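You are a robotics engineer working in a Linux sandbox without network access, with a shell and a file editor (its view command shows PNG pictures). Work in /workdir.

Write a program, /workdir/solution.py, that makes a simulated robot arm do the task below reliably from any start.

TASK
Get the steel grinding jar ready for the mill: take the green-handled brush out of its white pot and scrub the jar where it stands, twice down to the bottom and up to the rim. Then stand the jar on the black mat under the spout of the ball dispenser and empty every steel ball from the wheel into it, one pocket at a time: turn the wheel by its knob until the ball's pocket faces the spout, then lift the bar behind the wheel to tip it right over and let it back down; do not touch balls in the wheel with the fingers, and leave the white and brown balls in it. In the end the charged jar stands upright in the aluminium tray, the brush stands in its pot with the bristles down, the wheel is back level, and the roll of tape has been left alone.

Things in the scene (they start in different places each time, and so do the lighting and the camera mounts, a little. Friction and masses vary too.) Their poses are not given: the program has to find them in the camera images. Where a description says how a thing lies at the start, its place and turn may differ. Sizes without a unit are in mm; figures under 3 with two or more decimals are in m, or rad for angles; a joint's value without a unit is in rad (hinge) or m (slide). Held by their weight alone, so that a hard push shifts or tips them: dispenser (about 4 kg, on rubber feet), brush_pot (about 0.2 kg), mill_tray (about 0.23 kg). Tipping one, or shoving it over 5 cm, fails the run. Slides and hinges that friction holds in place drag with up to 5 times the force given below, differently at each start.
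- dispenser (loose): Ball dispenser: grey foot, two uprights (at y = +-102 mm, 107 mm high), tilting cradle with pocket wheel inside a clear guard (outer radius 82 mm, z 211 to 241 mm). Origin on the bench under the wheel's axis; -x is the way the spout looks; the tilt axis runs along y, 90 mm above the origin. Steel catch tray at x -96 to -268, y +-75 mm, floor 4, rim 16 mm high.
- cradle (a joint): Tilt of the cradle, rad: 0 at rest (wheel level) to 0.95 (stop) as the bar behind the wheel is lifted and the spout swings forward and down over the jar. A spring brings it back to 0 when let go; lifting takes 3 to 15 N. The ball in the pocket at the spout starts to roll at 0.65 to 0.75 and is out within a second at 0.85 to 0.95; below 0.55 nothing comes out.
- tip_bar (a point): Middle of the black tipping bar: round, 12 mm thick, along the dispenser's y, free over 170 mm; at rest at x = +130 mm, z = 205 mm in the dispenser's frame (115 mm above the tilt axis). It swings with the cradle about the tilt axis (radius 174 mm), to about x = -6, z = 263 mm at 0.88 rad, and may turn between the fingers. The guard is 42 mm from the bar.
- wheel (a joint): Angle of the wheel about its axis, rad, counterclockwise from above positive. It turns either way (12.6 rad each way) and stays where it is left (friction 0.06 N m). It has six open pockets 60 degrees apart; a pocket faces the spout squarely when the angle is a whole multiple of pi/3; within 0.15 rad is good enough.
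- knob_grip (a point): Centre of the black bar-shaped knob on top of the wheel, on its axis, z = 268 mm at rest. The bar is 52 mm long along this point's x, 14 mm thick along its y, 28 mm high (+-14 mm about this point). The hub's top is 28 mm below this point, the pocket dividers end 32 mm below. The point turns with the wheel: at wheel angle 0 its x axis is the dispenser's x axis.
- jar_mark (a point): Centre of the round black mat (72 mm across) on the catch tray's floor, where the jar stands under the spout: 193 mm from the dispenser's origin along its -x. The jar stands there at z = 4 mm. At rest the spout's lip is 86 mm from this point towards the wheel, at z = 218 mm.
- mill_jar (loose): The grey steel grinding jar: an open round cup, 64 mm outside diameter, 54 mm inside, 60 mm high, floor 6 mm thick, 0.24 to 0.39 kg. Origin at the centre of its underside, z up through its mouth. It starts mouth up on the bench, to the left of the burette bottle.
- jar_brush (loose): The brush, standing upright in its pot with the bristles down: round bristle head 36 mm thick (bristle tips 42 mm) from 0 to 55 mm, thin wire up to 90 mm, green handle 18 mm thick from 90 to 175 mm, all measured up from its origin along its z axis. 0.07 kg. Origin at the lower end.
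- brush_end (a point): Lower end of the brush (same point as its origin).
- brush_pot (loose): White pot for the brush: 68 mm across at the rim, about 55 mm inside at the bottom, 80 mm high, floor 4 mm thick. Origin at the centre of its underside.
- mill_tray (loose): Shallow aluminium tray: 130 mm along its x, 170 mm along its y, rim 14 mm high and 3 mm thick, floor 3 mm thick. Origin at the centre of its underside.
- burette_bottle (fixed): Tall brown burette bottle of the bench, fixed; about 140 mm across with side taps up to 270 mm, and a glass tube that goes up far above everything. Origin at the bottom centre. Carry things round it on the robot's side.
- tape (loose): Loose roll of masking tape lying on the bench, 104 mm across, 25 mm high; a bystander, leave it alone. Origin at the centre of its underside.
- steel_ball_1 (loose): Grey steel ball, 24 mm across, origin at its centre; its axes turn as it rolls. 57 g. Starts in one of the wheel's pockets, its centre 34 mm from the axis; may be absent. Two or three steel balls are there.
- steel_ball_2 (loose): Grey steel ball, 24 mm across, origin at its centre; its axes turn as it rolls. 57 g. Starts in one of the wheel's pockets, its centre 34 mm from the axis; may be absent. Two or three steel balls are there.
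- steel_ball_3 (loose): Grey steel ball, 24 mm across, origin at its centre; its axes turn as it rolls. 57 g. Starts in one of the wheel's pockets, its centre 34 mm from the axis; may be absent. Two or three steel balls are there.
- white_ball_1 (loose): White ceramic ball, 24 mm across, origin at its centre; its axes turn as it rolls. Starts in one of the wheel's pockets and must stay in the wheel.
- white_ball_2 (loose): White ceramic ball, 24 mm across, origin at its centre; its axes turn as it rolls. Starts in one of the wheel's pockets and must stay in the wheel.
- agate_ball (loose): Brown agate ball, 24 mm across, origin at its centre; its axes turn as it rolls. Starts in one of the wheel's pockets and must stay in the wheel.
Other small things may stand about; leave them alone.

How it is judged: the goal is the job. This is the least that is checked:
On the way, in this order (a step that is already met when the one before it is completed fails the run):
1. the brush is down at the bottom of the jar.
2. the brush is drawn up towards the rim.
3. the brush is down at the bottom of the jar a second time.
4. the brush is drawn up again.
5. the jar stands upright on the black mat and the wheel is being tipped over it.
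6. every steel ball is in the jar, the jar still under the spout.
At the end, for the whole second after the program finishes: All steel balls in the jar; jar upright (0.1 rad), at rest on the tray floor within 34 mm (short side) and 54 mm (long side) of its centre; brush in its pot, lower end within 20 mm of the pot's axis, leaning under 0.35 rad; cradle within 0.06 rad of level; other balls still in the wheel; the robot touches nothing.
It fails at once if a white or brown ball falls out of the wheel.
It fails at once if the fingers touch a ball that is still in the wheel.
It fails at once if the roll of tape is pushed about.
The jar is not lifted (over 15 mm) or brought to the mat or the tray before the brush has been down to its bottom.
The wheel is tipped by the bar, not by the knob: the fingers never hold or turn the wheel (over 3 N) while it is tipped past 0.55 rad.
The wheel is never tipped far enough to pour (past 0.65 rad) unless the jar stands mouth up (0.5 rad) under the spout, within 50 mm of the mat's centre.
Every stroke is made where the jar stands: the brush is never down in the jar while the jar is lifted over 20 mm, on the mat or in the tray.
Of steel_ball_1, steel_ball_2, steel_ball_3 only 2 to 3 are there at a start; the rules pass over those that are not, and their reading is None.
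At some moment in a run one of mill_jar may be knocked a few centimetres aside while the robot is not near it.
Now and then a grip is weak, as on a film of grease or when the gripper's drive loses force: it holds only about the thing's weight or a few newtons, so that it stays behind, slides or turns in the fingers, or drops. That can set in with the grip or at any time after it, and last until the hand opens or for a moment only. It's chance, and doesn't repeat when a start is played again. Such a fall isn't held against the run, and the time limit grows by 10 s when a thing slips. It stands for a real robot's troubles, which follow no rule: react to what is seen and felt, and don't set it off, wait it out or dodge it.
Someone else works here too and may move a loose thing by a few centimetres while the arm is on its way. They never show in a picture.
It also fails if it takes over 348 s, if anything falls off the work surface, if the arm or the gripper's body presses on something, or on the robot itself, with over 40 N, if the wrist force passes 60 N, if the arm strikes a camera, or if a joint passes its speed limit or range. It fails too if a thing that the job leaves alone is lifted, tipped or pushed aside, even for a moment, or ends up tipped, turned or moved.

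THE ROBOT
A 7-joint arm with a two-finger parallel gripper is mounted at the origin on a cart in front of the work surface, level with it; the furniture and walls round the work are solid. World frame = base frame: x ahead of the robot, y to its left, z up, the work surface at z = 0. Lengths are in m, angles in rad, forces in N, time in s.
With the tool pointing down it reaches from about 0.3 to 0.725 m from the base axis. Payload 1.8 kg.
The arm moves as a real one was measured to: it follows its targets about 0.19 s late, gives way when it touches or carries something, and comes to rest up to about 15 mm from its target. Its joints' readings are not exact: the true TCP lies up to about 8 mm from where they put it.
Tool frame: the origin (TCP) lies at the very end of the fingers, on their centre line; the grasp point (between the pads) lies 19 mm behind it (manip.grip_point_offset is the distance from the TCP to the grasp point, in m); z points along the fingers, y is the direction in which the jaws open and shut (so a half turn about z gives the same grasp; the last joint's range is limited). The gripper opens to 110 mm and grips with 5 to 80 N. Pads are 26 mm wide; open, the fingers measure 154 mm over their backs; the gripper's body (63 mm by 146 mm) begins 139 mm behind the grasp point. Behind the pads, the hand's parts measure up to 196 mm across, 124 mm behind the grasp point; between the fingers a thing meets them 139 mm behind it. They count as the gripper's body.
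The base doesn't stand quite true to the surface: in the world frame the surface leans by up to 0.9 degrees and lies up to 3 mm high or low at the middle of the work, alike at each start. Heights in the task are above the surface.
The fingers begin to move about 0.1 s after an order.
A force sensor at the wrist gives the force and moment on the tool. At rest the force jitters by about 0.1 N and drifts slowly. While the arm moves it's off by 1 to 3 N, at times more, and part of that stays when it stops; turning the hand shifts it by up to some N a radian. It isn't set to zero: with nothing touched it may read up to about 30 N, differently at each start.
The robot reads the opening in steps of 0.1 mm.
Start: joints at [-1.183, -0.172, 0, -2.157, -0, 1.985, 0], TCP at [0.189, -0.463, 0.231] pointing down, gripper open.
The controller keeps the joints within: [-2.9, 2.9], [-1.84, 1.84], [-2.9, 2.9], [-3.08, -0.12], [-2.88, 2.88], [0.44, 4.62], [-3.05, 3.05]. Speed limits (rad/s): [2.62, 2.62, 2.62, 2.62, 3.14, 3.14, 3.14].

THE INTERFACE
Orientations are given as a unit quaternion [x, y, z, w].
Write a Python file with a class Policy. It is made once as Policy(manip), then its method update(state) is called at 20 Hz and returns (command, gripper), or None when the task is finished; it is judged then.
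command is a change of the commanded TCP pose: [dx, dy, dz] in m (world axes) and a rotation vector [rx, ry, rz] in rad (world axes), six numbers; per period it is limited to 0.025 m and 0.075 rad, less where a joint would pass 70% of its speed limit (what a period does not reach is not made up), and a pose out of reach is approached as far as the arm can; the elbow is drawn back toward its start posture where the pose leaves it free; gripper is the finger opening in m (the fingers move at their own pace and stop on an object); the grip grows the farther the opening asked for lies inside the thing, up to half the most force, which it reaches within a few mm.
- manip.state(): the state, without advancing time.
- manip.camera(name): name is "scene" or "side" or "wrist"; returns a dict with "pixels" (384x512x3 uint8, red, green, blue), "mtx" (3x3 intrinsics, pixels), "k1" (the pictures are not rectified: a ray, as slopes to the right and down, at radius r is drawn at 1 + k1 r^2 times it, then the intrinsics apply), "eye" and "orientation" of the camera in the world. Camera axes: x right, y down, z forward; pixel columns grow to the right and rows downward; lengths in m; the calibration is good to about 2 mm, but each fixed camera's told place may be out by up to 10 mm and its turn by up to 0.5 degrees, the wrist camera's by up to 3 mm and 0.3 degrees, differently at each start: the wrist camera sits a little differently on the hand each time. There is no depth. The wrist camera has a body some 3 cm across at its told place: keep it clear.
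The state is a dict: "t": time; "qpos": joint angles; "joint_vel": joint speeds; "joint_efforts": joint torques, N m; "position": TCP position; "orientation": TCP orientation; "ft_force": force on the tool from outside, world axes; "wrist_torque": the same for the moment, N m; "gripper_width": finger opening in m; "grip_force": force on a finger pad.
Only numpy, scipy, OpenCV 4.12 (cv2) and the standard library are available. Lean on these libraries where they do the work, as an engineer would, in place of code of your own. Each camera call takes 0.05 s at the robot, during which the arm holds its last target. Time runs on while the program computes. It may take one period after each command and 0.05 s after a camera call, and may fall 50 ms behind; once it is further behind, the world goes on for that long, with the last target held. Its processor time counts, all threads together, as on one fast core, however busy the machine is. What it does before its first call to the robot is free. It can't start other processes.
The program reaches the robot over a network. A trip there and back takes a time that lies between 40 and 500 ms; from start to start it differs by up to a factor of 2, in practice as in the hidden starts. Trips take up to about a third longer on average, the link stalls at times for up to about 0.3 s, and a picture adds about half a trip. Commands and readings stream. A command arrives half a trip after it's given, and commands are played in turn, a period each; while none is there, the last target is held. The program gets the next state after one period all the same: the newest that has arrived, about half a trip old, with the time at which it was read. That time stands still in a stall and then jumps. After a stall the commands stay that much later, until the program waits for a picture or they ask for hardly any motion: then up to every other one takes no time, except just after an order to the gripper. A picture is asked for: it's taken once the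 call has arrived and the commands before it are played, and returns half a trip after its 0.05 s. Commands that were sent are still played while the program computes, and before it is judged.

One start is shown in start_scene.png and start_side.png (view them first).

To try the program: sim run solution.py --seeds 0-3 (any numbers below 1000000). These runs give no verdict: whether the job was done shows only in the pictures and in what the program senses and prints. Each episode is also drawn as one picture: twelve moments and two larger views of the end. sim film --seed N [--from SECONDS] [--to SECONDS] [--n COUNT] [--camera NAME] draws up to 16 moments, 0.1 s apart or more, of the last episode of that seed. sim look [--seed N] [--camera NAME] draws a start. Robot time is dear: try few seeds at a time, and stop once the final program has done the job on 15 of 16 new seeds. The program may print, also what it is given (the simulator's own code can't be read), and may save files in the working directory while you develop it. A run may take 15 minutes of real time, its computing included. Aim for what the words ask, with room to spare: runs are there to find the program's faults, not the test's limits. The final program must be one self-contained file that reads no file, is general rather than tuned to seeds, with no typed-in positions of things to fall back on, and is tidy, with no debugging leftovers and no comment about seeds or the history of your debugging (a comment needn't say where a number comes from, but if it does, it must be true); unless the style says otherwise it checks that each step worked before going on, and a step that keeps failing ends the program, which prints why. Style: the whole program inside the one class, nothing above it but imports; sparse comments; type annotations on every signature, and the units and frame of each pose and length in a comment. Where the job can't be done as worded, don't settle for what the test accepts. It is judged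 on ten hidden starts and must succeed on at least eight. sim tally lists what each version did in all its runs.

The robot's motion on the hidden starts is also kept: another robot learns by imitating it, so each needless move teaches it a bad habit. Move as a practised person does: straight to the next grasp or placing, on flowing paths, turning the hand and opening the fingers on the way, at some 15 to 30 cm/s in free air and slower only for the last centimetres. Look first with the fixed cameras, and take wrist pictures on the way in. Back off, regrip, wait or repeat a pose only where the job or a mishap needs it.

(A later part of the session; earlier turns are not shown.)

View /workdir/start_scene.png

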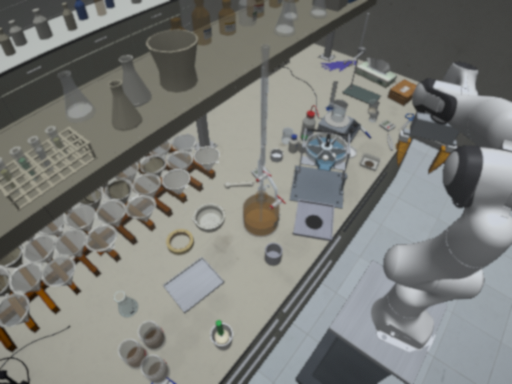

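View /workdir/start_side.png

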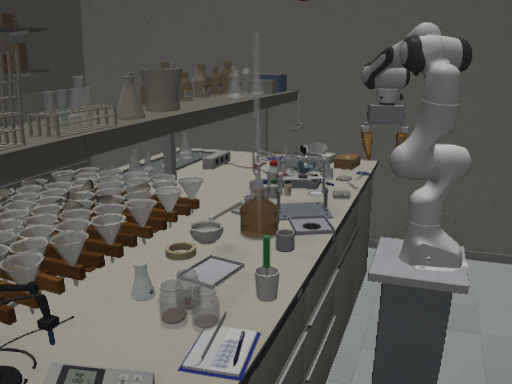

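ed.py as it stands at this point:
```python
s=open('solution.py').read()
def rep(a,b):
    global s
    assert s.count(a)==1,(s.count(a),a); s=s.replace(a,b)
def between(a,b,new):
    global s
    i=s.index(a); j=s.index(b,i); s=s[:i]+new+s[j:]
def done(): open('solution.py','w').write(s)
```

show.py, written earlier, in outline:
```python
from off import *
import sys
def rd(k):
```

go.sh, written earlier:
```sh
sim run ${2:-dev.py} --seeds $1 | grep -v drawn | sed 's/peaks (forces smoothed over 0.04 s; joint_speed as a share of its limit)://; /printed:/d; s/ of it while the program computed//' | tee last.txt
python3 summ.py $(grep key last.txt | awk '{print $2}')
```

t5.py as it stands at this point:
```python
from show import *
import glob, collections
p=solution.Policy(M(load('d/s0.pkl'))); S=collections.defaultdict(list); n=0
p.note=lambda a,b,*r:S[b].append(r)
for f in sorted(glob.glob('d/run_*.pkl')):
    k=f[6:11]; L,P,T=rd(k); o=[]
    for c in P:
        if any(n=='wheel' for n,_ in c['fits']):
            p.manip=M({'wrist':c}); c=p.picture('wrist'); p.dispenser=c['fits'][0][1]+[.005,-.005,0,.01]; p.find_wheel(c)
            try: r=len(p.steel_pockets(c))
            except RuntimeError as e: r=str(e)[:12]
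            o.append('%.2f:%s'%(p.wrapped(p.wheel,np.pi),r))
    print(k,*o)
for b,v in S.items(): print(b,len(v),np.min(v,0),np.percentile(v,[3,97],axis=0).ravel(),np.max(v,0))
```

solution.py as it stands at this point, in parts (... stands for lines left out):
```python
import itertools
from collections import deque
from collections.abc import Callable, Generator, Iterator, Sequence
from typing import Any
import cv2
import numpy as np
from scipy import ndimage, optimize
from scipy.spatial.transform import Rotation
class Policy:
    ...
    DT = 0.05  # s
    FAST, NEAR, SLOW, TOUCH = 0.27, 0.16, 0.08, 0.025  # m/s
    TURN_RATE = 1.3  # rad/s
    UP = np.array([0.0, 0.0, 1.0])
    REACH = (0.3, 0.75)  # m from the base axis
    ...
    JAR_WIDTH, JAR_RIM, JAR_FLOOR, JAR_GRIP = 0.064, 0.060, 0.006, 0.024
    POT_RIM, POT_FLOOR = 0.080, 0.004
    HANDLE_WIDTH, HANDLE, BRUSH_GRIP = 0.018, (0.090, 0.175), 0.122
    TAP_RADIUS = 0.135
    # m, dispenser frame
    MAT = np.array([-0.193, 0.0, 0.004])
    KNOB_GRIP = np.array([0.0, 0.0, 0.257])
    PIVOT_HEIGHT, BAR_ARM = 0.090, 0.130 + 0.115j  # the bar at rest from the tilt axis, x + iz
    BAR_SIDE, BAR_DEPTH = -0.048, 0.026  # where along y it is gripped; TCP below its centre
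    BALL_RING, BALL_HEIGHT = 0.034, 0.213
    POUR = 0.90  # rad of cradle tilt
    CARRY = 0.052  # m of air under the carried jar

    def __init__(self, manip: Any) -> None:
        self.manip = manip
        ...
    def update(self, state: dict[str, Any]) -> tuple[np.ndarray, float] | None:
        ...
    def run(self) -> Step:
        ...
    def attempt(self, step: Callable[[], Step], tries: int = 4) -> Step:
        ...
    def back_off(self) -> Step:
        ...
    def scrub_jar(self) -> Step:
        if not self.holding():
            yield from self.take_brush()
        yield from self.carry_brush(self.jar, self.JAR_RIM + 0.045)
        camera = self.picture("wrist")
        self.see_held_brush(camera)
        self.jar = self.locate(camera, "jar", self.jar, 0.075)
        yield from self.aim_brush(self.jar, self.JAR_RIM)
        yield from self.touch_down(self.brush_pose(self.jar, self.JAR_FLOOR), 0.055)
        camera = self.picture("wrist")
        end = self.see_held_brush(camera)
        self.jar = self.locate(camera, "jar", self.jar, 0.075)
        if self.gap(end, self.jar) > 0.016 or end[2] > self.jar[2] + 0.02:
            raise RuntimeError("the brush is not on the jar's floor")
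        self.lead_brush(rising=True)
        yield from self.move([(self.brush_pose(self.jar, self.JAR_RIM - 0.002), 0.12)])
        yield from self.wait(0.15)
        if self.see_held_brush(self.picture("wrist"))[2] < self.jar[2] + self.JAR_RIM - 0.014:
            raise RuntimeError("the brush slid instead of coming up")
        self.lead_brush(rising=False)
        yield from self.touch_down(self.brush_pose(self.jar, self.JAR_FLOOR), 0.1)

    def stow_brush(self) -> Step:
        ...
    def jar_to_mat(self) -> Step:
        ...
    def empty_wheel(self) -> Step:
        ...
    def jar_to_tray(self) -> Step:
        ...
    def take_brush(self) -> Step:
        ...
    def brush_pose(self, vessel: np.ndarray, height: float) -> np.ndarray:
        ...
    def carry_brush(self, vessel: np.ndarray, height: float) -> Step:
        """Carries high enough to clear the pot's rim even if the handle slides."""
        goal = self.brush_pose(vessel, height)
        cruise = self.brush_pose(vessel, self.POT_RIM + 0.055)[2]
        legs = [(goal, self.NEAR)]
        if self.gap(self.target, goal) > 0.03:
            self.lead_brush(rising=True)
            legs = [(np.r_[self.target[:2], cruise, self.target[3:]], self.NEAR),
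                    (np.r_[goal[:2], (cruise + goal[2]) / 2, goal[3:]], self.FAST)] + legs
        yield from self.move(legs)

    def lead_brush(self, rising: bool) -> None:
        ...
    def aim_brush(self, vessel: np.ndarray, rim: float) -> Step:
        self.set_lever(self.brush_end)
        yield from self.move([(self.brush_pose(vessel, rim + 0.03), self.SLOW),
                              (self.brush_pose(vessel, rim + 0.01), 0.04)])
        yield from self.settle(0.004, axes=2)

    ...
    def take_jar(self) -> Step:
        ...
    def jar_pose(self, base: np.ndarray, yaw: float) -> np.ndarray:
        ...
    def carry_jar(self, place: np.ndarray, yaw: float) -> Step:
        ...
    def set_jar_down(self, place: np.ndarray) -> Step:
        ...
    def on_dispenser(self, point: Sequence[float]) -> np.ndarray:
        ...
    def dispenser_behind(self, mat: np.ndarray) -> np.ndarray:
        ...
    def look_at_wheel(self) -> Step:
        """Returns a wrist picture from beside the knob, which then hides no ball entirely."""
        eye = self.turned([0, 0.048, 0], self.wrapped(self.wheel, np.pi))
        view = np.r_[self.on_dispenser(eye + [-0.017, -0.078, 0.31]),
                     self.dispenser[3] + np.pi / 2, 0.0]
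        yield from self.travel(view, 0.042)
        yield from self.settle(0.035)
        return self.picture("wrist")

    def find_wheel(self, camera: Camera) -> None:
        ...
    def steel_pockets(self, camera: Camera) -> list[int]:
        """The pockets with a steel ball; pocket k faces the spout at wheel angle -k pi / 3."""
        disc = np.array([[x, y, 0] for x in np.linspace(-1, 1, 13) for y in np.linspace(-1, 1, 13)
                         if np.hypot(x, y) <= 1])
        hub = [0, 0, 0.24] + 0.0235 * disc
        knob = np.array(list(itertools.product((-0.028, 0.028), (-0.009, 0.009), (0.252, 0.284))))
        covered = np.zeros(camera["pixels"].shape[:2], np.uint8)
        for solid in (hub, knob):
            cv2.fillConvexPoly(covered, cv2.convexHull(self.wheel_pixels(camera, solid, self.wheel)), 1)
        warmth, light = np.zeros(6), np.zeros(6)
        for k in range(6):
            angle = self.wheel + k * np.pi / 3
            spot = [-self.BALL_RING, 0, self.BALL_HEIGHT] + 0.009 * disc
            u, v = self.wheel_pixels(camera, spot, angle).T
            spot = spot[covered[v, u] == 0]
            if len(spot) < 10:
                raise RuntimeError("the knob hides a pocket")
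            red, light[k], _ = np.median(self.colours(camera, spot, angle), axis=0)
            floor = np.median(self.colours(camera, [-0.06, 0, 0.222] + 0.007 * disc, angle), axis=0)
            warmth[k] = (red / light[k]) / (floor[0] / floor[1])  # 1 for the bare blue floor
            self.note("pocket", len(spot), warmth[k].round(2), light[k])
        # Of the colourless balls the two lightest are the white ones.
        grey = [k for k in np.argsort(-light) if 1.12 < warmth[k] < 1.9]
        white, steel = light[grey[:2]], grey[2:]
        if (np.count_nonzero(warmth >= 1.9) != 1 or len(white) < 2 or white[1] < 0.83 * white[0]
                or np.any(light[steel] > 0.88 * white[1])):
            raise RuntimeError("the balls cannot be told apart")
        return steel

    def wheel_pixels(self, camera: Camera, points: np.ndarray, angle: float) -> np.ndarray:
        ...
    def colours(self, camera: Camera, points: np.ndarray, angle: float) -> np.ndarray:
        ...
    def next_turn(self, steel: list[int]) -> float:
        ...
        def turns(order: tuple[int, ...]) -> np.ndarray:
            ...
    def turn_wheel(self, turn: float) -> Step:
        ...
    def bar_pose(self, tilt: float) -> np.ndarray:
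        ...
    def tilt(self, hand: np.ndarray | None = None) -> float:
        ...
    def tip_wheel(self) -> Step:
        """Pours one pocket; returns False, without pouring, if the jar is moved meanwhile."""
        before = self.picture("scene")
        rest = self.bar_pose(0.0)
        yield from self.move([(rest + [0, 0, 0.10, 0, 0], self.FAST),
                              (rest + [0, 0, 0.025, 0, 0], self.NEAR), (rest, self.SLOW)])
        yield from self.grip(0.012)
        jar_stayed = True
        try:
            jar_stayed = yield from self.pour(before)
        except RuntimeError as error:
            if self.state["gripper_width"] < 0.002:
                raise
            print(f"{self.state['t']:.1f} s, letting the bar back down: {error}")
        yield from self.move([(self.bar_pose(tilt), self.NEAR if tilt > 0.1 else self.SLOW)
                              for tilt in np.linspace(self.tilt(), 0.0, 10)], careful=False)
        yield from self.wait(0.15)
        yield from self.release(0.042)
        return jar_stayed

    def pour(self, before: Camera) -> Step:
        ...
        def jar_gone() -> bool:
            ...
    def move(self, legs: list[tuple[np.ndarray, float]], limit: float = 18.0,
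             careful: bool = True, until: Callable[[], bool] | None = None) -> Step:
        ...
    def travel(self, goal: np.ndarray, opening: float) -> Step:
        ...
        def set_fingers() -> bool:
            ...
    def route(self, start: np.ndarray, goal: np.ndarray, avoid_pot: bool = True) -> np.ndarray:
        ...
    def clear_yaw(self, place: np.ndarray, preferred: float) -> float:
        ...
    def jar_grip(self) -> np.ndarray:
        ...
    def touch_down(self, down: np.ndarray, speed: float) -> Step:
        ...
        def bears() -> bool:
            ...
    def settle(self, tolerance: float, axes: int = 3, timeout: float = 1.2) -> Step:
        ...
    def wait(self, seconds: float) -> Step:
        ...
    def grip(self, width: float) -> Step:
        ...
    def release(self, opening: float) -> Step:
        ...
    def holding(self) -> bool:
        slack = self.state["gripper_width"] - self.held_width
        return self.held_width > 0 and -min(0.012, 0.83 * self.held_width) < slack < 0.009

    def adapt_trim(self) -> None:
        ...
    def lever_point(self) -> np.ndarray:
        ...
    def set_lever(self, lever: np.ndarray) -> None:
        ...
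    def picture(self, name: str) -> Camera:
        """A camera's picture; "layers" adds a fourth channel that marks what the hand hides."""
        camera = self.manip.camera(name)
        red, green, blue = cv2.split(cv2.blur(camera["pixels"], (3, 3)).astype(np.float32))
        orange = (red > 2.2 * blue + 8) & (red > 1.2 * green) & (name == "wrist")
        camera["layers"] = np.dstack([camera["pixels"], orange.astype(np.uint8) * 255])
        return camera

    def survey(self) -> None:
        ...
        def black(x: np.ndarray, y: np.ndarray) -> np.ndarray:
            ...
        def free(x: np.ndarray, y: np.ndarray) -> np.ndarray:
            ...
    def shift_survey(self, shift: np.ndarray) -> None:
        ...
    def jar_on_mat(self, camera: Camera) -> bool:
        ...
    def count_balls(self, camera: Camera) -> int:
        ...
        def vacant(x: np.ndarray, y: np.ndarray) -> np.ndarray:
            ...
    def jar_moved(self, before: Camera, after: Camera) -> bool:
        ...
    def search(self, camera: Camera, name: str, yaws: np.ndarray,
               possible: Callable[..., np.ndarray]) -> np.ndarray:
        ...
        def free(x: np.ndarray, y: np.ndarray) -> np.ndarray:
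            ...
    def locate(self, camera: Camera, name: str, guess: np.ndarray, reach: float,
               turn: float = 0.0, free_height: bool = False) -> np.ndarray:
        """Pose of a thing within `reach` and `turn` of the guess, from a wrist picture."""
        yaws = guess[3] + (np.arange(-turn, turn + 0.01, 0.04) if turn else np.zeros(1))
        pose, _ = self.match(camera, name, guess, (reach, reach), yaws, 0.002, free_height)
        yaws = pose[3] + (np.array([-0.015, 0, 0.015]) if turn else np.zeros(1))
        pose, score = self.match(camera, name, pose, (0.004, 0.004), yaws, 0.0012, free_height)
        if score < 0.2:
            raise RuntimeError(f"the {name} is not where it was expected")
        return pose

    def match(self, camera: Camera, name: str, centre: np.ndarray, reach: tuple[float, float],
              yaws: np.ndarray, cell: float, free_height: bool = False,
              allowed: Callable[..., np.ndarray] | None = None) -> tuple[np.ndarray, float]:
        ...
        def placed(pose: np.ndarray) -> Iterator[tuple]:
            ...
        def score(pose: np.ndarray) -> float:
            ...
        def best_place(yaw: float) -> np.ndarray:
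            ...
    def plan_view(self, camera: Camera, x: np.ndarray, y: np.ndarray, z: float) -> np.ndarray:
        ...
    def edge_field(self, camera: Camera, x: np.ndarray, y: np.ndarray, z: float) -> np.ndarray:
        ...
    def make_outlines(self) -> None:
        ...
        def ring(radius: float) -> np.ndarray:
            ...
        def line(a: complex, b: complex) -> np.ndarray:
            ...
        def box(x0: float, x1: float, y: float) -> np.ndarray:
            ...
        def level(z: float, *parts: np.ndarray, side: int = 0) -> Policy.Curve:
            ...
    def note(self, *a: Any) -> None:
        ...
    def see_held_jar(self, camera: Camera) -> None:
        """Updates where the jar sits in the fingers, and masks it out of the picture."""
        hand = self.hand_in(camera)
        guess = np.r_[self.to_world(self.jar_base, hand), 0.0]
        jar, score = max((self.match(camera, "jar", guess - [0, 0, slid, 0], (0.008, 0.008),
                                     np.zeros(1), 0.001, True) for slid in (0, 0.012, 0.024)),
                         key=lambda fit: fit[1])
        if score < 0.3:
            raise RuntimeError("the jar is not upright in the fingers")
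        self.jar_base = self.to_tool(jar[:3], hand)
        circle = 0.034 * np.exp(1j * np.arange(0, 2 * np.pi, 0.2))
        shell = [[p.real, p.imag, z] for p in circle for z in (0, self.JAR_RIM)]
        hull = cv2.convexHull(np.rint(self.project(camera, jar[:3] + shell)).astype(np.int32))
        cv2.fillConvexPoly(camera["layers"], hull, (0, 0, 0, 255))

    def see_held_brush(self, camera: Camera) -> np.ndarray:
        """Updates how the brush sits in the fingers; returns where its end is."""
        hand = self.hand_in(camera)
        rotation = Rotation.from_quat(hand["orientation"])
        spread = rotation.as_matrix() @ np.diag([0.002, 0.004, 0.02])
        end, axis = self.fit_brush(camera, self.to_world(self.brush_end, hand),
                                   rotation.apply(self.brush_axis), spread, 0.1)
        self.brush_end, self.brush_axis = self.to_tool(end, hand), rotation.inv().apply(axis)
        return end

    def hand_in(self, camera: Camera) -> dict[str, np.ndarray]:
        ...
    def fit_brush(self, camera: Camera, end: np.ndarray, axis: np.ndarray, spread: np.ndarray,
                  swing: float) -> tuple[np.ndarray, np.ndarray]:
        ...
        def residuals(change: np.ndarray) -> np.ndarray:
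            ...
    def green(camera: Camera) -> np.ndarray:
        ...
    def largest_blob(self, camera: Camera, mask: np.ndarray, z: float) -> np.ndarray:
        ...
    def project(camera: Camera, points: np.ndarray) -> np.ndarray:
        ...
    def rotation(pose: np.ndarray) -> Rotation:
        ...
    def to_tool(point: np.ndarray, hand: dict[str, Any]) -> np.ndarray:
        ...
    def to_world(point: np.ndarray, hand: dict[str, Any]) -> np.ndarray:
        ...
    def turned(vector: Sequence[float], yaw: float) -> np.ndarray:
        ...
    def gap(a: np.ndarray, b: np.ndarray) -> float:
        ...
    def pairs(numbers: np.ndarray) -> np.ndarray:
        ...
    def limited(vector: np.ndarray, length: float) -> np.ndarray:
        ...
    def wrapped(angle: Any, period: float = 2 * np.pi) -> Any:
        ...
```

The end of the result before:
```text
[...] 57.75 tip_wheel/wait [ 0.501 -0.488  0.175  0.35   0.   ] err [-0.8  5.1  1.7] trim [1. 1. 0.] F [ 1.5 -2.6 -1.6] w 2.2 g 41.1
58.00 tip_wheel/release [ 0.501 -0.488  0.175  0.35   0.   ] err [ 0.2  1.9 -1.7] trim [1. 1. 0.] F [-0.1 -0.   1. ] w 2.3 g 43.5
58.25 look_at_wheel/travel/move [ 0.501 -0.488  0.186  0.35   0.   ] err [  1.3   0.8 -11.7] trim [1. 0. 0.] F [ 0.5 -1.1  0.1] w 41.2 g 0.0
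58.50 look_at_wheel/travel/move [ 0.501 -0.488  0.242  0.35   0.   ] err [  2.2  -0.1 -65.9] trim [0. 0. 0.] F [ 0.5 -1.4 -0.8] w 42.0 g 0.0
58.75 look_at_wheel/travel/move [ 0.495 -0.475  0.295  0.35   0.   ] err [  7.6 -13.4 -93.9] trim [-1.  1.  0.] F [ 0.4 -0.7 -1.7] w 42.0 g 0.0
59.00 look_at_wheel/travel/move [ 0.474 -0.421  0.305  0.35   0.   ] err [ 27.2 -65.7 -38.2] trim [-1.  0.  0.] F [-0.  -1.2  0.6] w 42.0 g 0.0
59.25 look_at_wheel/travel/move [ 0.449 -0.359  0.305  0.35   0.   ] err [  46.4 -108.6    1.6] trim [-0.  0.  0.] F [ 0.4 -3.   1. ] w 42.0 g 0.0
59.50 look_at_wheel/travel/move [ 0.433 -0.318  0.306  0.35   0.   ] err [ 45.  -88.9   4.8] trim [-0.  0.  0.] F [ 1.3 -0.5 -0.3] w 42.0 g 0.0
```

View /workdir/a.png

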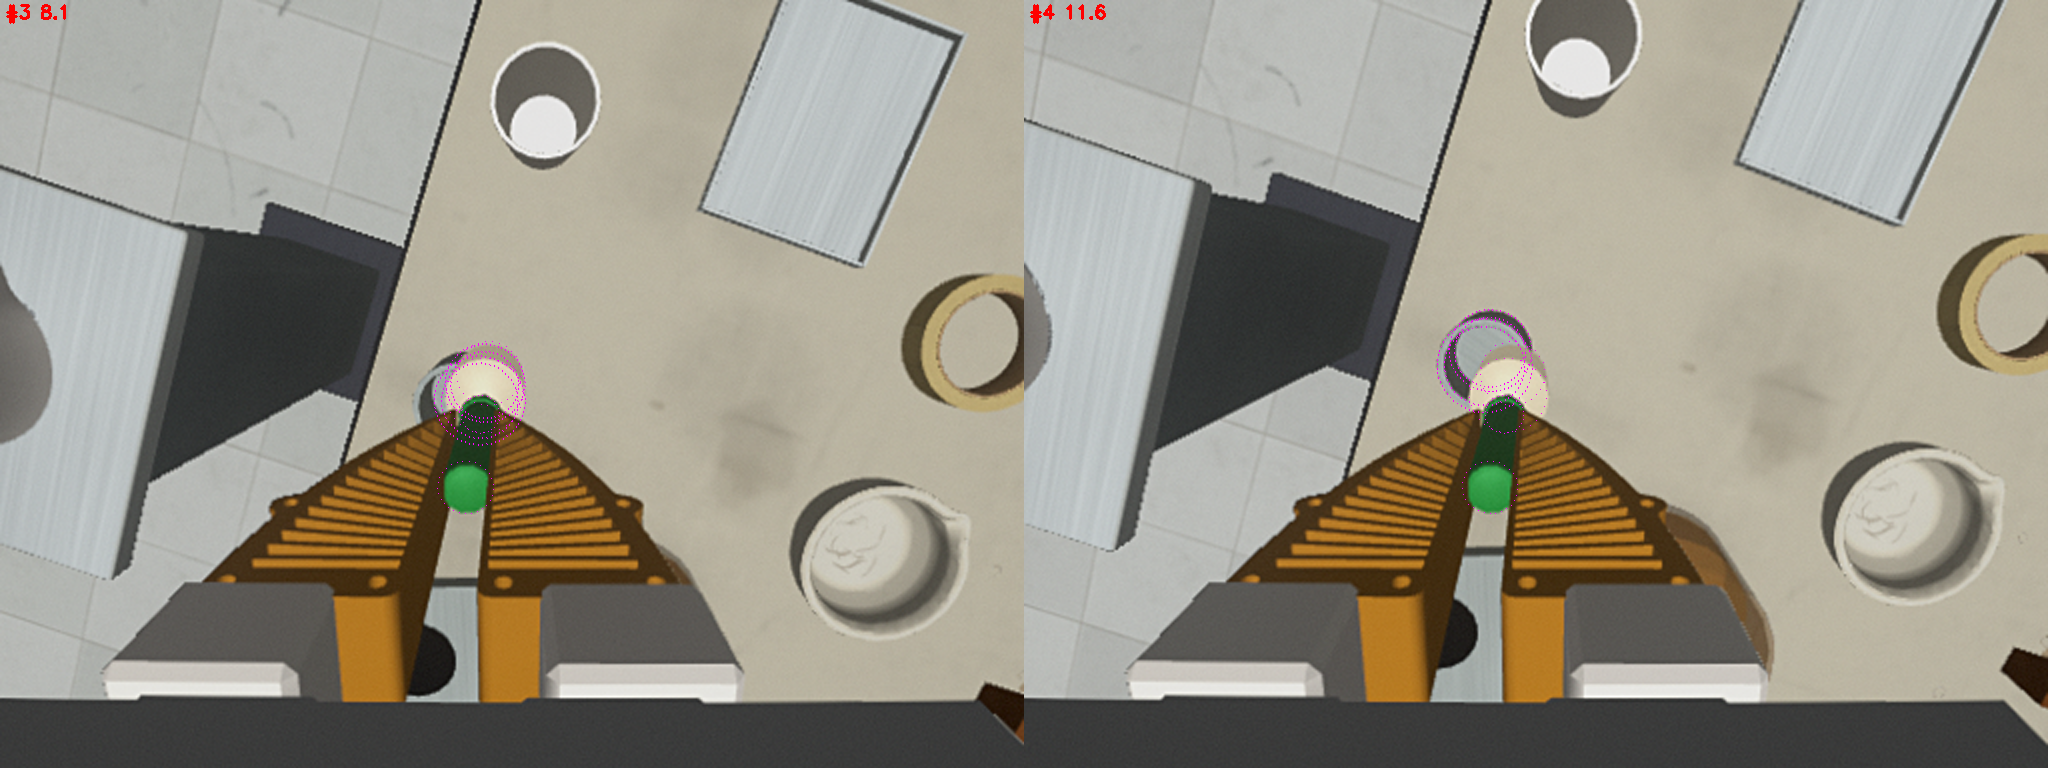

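```bash
cd /workdir; python3 - <<'E'
from ed import *
rep('''        warmth, light = np.zeros(6), np.zeros(6)
        for k in range(6):
            angle = self.wheel + k * np.pi / 3
''','''        covered |= cv2.dilate(camera["layers"][..., 3], np.ones((3, 3)))
        angles = self.wheel + np.arange(6) * np.pi / 3
        floor = np.median(np.vstack([self.colours(camera, [-0.06, 0, 0.222] + 0.007 * disc, angle)
                                     for angle in angles]), axis=0)
        warmth, light = np.zeros(6), np.zeros(6)
        for k, angle in enumerate(angles):
''')
rep('''            floor = np.median(self.colours(camera, [-0.06, 0, 0.222] + 0.007 * disc, angle), axis=0)
''','')
rep('"the knob hides a pocket"','"a pocket is hidden"')
rep("[0, 0.048, 0], self.wrapped","[0, 0.04, 0], self.wrapped")
rep('''(red > 2.2 * blue + 8) & (red > 1.2 * green) & (name == "wrist")''','''(green > 1.5 * blue + 5) & (red > 1.2 * green) & (red < 2.2 * green)''')
rep("orange.astype(np.uint8) * 255]",'''np.uint8(255 * orange * (name == "wrist"))]''')
between('''        circle = 0.034''','''    def see_held_brush''','''        self.mask_cylinder(camera, jar[:3], self.JAR_RIM * self.UP, 0.034)

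    def mask_cylinder(self, camera: Camera, base: np.ndarray, axis: np.ndarray,
                      radius: float) -> None:
        angles = np.arange(0, 2 * np.pi, 0.2)
        circle = base + radius * np.c_[np.cos(angles), np.sin(angles), 0 * angles]
        outline = np.rint(self.project(camera, np.vstack([circle, circle + axis]))).astype(np.int32)
        cv2.fillConvexPoly(camera["layers"], cv2.convexHull(outline), (0, 0, 0, 255))

''')
rep('''"""Updates how the brush sits in the fingers; returns where its end is."""''','''"""Updates how the brush sits in the fingers, masks it out and returns its end."""''')
rep('''rotation.inv().apply(axis)
        return end''','''rotation.inv().apply(axis)
        self.mask_cylinder(camera, end, 0.055 * axis, 0.022)
        self.mask_cylinder(camera, end, self.HANDLE[1] * axis, 0.01)
        return end''')
rep('''        slack = self.state["gripper_width"] - self.held_width
        return self.held_width > 0 and -min(0.012, 0.83 * self.held_width) < slack < 0.009''','''        least = max(self.SHUT, self.held_width - 0.012)
        return self.held_width > 0 and least < self.state["gripper_width"] < self.held_width + 0.009''')
rep('''self.state["gripper_width"] < 0.002:
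                raise''','''self.state["gripper_width"] < self.SHUT:
                raise''')
rep("    CARRY = ","    SHUT = 0.0012  # m of opening below which nothing is between the fingers\n    CARRY = ")
rep("-0.048, 0.026","-0.048, 0.023")
done()
from show import *
import glob
p=solution.Policy(M(load('d/s0.pkl'))); p.survey(); S=[];E=0;N=0
for f in sorted(glob.glob('d/run_*.pkl')):
    k=f[6:11]; L,P,T=rd(k); o=[]
    for c in P:
        ns=[n for n,_ in c['fits']]
        if 'brush' in ns and len(ns)==3 and c['t']>6:
            p.manip=M({'wrist':c}); c=p.picture('wrist'); e,a=dict(c['fits'])['brush']; n=ns[1]; g=dict(c['fits'])[n]
            p.mask_cylinder(c,e,.055*a,.022); p.mask_cylinder(c,e,.175*a,.01)
            r,s=p.match(c,n,g,(.075,.075),np.zeros(1),.002); r,s2=p.match(c,n,r,(.004,.004),np.zeros(1),.0012); o.append('%s %.2f/%.2f d%.0f'%(n,s,s2,p.gap(r,g)*1e3))
        if 'wheel' in ns and k in('09277','10050','09257','09224','12060','10936'):
            p.manip=M({'wrist':c}); c=p.picture('wrist'); p.dispenser=c['fits'][0][1].copy(); p.find_wheel(c); p.note=lambda *a:S.append(a[1:])
            try: o.append(len(p.steel_pockets(c)))
            except RuntimeError as e: o.append(str(e))
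    print(k,*o)
S=np.array(S); print(S[:,0].min(),np.histogram(S[:,1],[0,.95,1.05,1.1,1.15,1.2,1.5,2.3,9])[0])
E
```

```text
09153 jar 0.25/0.28 d1 jar 0.22/0.28 d0 pot 0.42/0.41 d1 pot 0.24/0.28 d2
09224 jar 0.09/0.07 d75 jar 0.22/0.37 d0 pot 0.36/0.36 d1 pot 0.22/0.28 d3 2 2 2 2 1 1 0
09257 jar 0.10/0.15 d1 jar 0.28/0.41 d0 pot 0.35/0.38 d2 pot 0.25/0.29 d0 3 2 2 1 1 1 0
09277 jar 0.18/0.24 d1 jar 0.25/0.37 d0 pot 0.38/0.38 d0 pot 0.23/0.25 d1 3 3 3 3 2 2 1 1 1 1 0
09980 jar 0.09/0.08 d64 jar 0.20/0.27 d0 jar 0.23/0.37 d0 pot 0.35/0.34 d0 pot 0.23/0.23 d2
10050 jar 0.24/0.29 d0 jar 0.53/0.54 d0 jar 0.23/0.38 d1 pot 0.42/0.41 d2 pot 0.20/0.22 d2 3 3 2 2 2 2
10577 jar 0.52/0.46 d0 jar 0.18/0.14 d84 pot 0.33/0.27 d79 pot 0.25/0.28 d1
10936 jar 0.13/0.17 d17 jar 0.34/0.38 d0 jar 0.22/0.33 d0 pot 0.37/0.38 d0 pot 0.21/0.24 d0 3 3 2 2 2 1 1 0
11063 jar 0.45/0.54 d0 jar 0.24/0.36 d0 pot 0.36/0.38 d2 pot 0.31/0.25 d85
11269 jar 0.24/0.27 d0 jar 0.21/0.27 d0 pot 0.37/0.37 d0 pot 0.22/0.25 d1
11608 jar 0.25/0.30 d0 jar 0.25/0.33 d0 pot 0.35/0.37 d1 pot 0.22/0.24 d2
12060 jar 0.31/0.35 d0 jar 0.25/0.33 d0 pot 0.35/0.37 d0 pot 0.23/0.24 d4 3 2 2 1 1 0
12368 jar 0.22/0.27 d0 jar 0.25/0.38 d0 pot 0.33/0.37 d0 pot 0.22/0.27 d1
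12416 jar 0.20/0.26 d0 jar 0.57/0.68 d0 jar 0.23/0.34 d0 pot 0.36/0.38 d2 pot 0.21/0.25 d1
17.0 [  1  57   0   0   2 165   0  45]
```

```bash
cd /workdir; python3 - <<'E'
from ed import *
between('''        yield from self.carry_brush(self.jar, self.JAR_RIM + 0.045)''','''        yield from self.aim_brush(self.jar''','''        # Seen from straight above, the jar would be hidden by the brush: look from one side.
        ahead, side = self.turned(np.eye(3)[:2], self.target[3])
        side *= np.copysign(0.05, side @ (self.target[:3] - self.jar[:3]))
        yield from self.carry_brush(self.jar[:3] + side, self.JAR_RIM + 0.045)
        camera = self.picture("wrist")
        self.see_held_brush(camera)
        try:
            self.jar = self.locate(camera, "jar", self.jar, 0.075)
        except RuntimeError:
            self.jar[:3] -= 0.03 * ahead  # it can only be behind the fingers
            raise
''')
rep('''        self.jar = self.locate(camera, "jar", self.jar, 0.075)
        if self.gap(end''','''        self.jar = self.locate(camera, "jar", self.jar, 0.015)
        if self.gap(end''')
rep('''        camera = self.picture("wrist")
        self.pot = self.locate(camera, "pot", self.pot, 0.065)
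        if self.gap(self.see_held_brush(camera), self.pot) > 0.018:''','''        camera = self.picture("wrist")
        end = self.see_held_brush(camera)
        if self.gap(end, self.locate(camera, "pot", self.pot, 0.015)) > 0.018:''')
rep('''        if self.gap(self.target, goal) > 0.03:
            self.lead_brush''','''        if self.target[2] < goal[2] - 0.04 and self.gap(self.target, goal) > 0.03:
            self.lead_brush''')
rep('''        yield from self.move([(self.brush_pose(vessel, rim + 0.03), self.SLOW),''','''        yield from self.move([(self.brush_pose(vessel, rim + 0.028), 0.12),''')
between('''        pose, _ = self.match(camera, name, guess, (reach''','''        yaws = pose[3]''','''        lookalike = {"jar": self.pot, "pot": self.jar}.get(name, np.full(2, np.inf))

        def allowed(x: np.ndarray, y: np.ndarray) -> np.ndarray:
            return ((np.hypot(x - guess[0], y - guess[1]) < 1.1 * reach)
                    & (np.hypot(x - lookalike[0], y - lookalike[1]) > 0.045))
        pose, _ = self.match(camera, name, guess, (reach, reach), yaws, 0.002, free_height, allowed)
''')
rep("        if score < 0.2:\n","        if score < (0.2 if reach > 0.02 else 0.12):\n")
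done()
E
bash go.sh 13-18; for k in $(grep key last.txt | awk '{print $2}'); do python3 show.py $k txt | grep -E "#[34] wrist jar" | awk 'NR%2==0{printf "%s ",$0}' | sed 's/moved [^]]*\]//g'; echo; done
```

View /workdir/a.png

```text
seed 13: ran (105.26 s, 1.48 s)
   {'wrist_N': 8.74, 'joint_speed': 0.42}; upsets: ['mill_jar was moved 32 mm at 3.3 s', 'mill_jar knocked at 60.7 s']
    key 10936
    70.2 s, the jar is off the mat
    Finished: the jar is in the tray with 3 of 3 balls seen.
seed 14: stopped at 29.72 s: the arm or the gripper's body pressed on something with over 40 N (gripper body/arm wrist3 on burette_bottle_c2) (29.72 s, 0.57 s)
   {'wrist_N': 30.83, 'joint_speed': 0.43}; upsets: ['mill_jar knocked at 23.0 s']
    key 11025
    28.0 s, jar_to_mat: the hand met something
seed 15: ran (86.43 s, 1.27 s)
   {'wrist_N': 10.52, 'joint_speed': 0.43}; upsets: ['mill_jar knocked at 33.8 s']
    key 08565
    34.1 s, the jar is off the mat
    Finished: the jar is in the tray with 2 of 2 balls seen.
seed 16: ran (36.88 s, 0.5 s)
   {'wrist_N': 3.61, 'joint_speed': 0.37}; upsets: ['mill_jar was moved 20 mm at 3.6 s']
    key 10289
    12.7 s, scrub_jar: the brush is not on the jar's floor
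    20.1 s, scrub_jar: the brush is not on the jar's floor
    27.3 s, scrub_jar: the brush is not on the jar's floor
    34.3 s, scrub_jar: the brush is not on the jar's floor
    Giving up: 4 tries failed, the last in scrub_jar: the brush is not on the jar's floor
seed 17: ran (102.31 s, 1.3 s)
   {'wrist_N': 8.49, 'joint_speed': 0.43}; upsets: ['mill_jar knocked at 32.6 s']
    key 11586
    34.0 s, the jar is off the mat
    Finished: the jar is in the tray with 3 of 3 balls seen.
seed 18: ran (102.36 s, 1.38 s)
   {'wrist_N': 7.62, 'joint_speed': 0.43}; upsets: ['mill_jar was moved 35 mm at 5.7 s', 'mill_jar knocked at 30.3 s']
    key 11273
    37.4 s, the jar is off the mat
    49.0 s, empty_wheel: a pocket is hidden
    Finished: the jar is in the tray with 3 of 3 balls seen.
6 run
   samples 28.0 w/w 0.94 s/w 0.82 10936 weak [] | min {'pot': 0.21, 'catch tray': 0.39, 'cradle': 0.5, 'wheel': 0.82, 'tray': 0.4} | onmat [[0, 5], [-2, 5], [26, 4], [3, 4]] | changed ['0', '0', '0']
11025 weak [] | min {'pot': 0.25} | onmat [] | changed []
   samples 33.0 w/w 1.00 s/w 0.72 08565 weak ['take_jar@76 w60-62 f25(1)'] | min {'pot': 0.22, 'catch tray': 0.37, 'cradle': 0.5, 'wheel': 0.73, 'tray': 0.36} | onmat [[-8, -36], [3, 6], [1, 6]] | changed ['0', '0']
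10289 weak [] | min {'pot': 0.56} | onmat [] | changed []
   samples 15.0 w/w 0.98 s/w 0.69 11586 weak [] | min {'pot': 0.22, 'catch tray': 0.39, 'cradle': 0.49, 'wheel': 0.85, 'tray': 0.41} | onmat [[-17, 6], [2, 4], [0, 4], [-2, 4]] | changed ['0', '0', '0']
   samples 20.0 w/w 0.93 s/w 0.75 11273 weak [] | min {'pot': 0.22, 'catch tray': 0.32, 'cradle': 0.5, 'wheel': 0.82, 'tray': 0.46} | onmat [[-12, 41], [2, 2], [1, 2], [-1, 3]] | changed ['0', '0', '0']
8.1 #3 wrist jar [0.4102 0.1083 0.     0.    ] score 0.49  12.2 #4 wrist jar [0.4077 0.1099 0.     0.    ] score 0.35  
9.0 #3 wrist jar [0.4505 0.014  0.     0.    ] score 0.62  12.7 #4 wrist jar [0.4488 0.0161 0.     0.    ] score 0.38  
8.5 #3 wrist jar [0.481  0.1575 0.     0.    ] score 0.55  12.9 #4 wrist jar [0.4795 0.1594 0.     0.    ] score 0.33  
8.2 #3 wrist jar [0.4678 0.175  0.     0.    ] score 0.28  12.7 #4 wrist jar [0.4659 0.179  0.     0.    ] score 0.51  
8.0 #3 wrist jar [0.3889 0.2141 0.     0.    ] score 0.58  12.1 #4 wrist jar [0.3867 0.2152 0.     0.    ] score 0.32  
8.0 #3 wrist jar [0.5189 0.1339 0.     0.    ] score 0.31  11.2 #4 wrist jar [0.5191 0.1293 0.     0.    ] score 0.30
```

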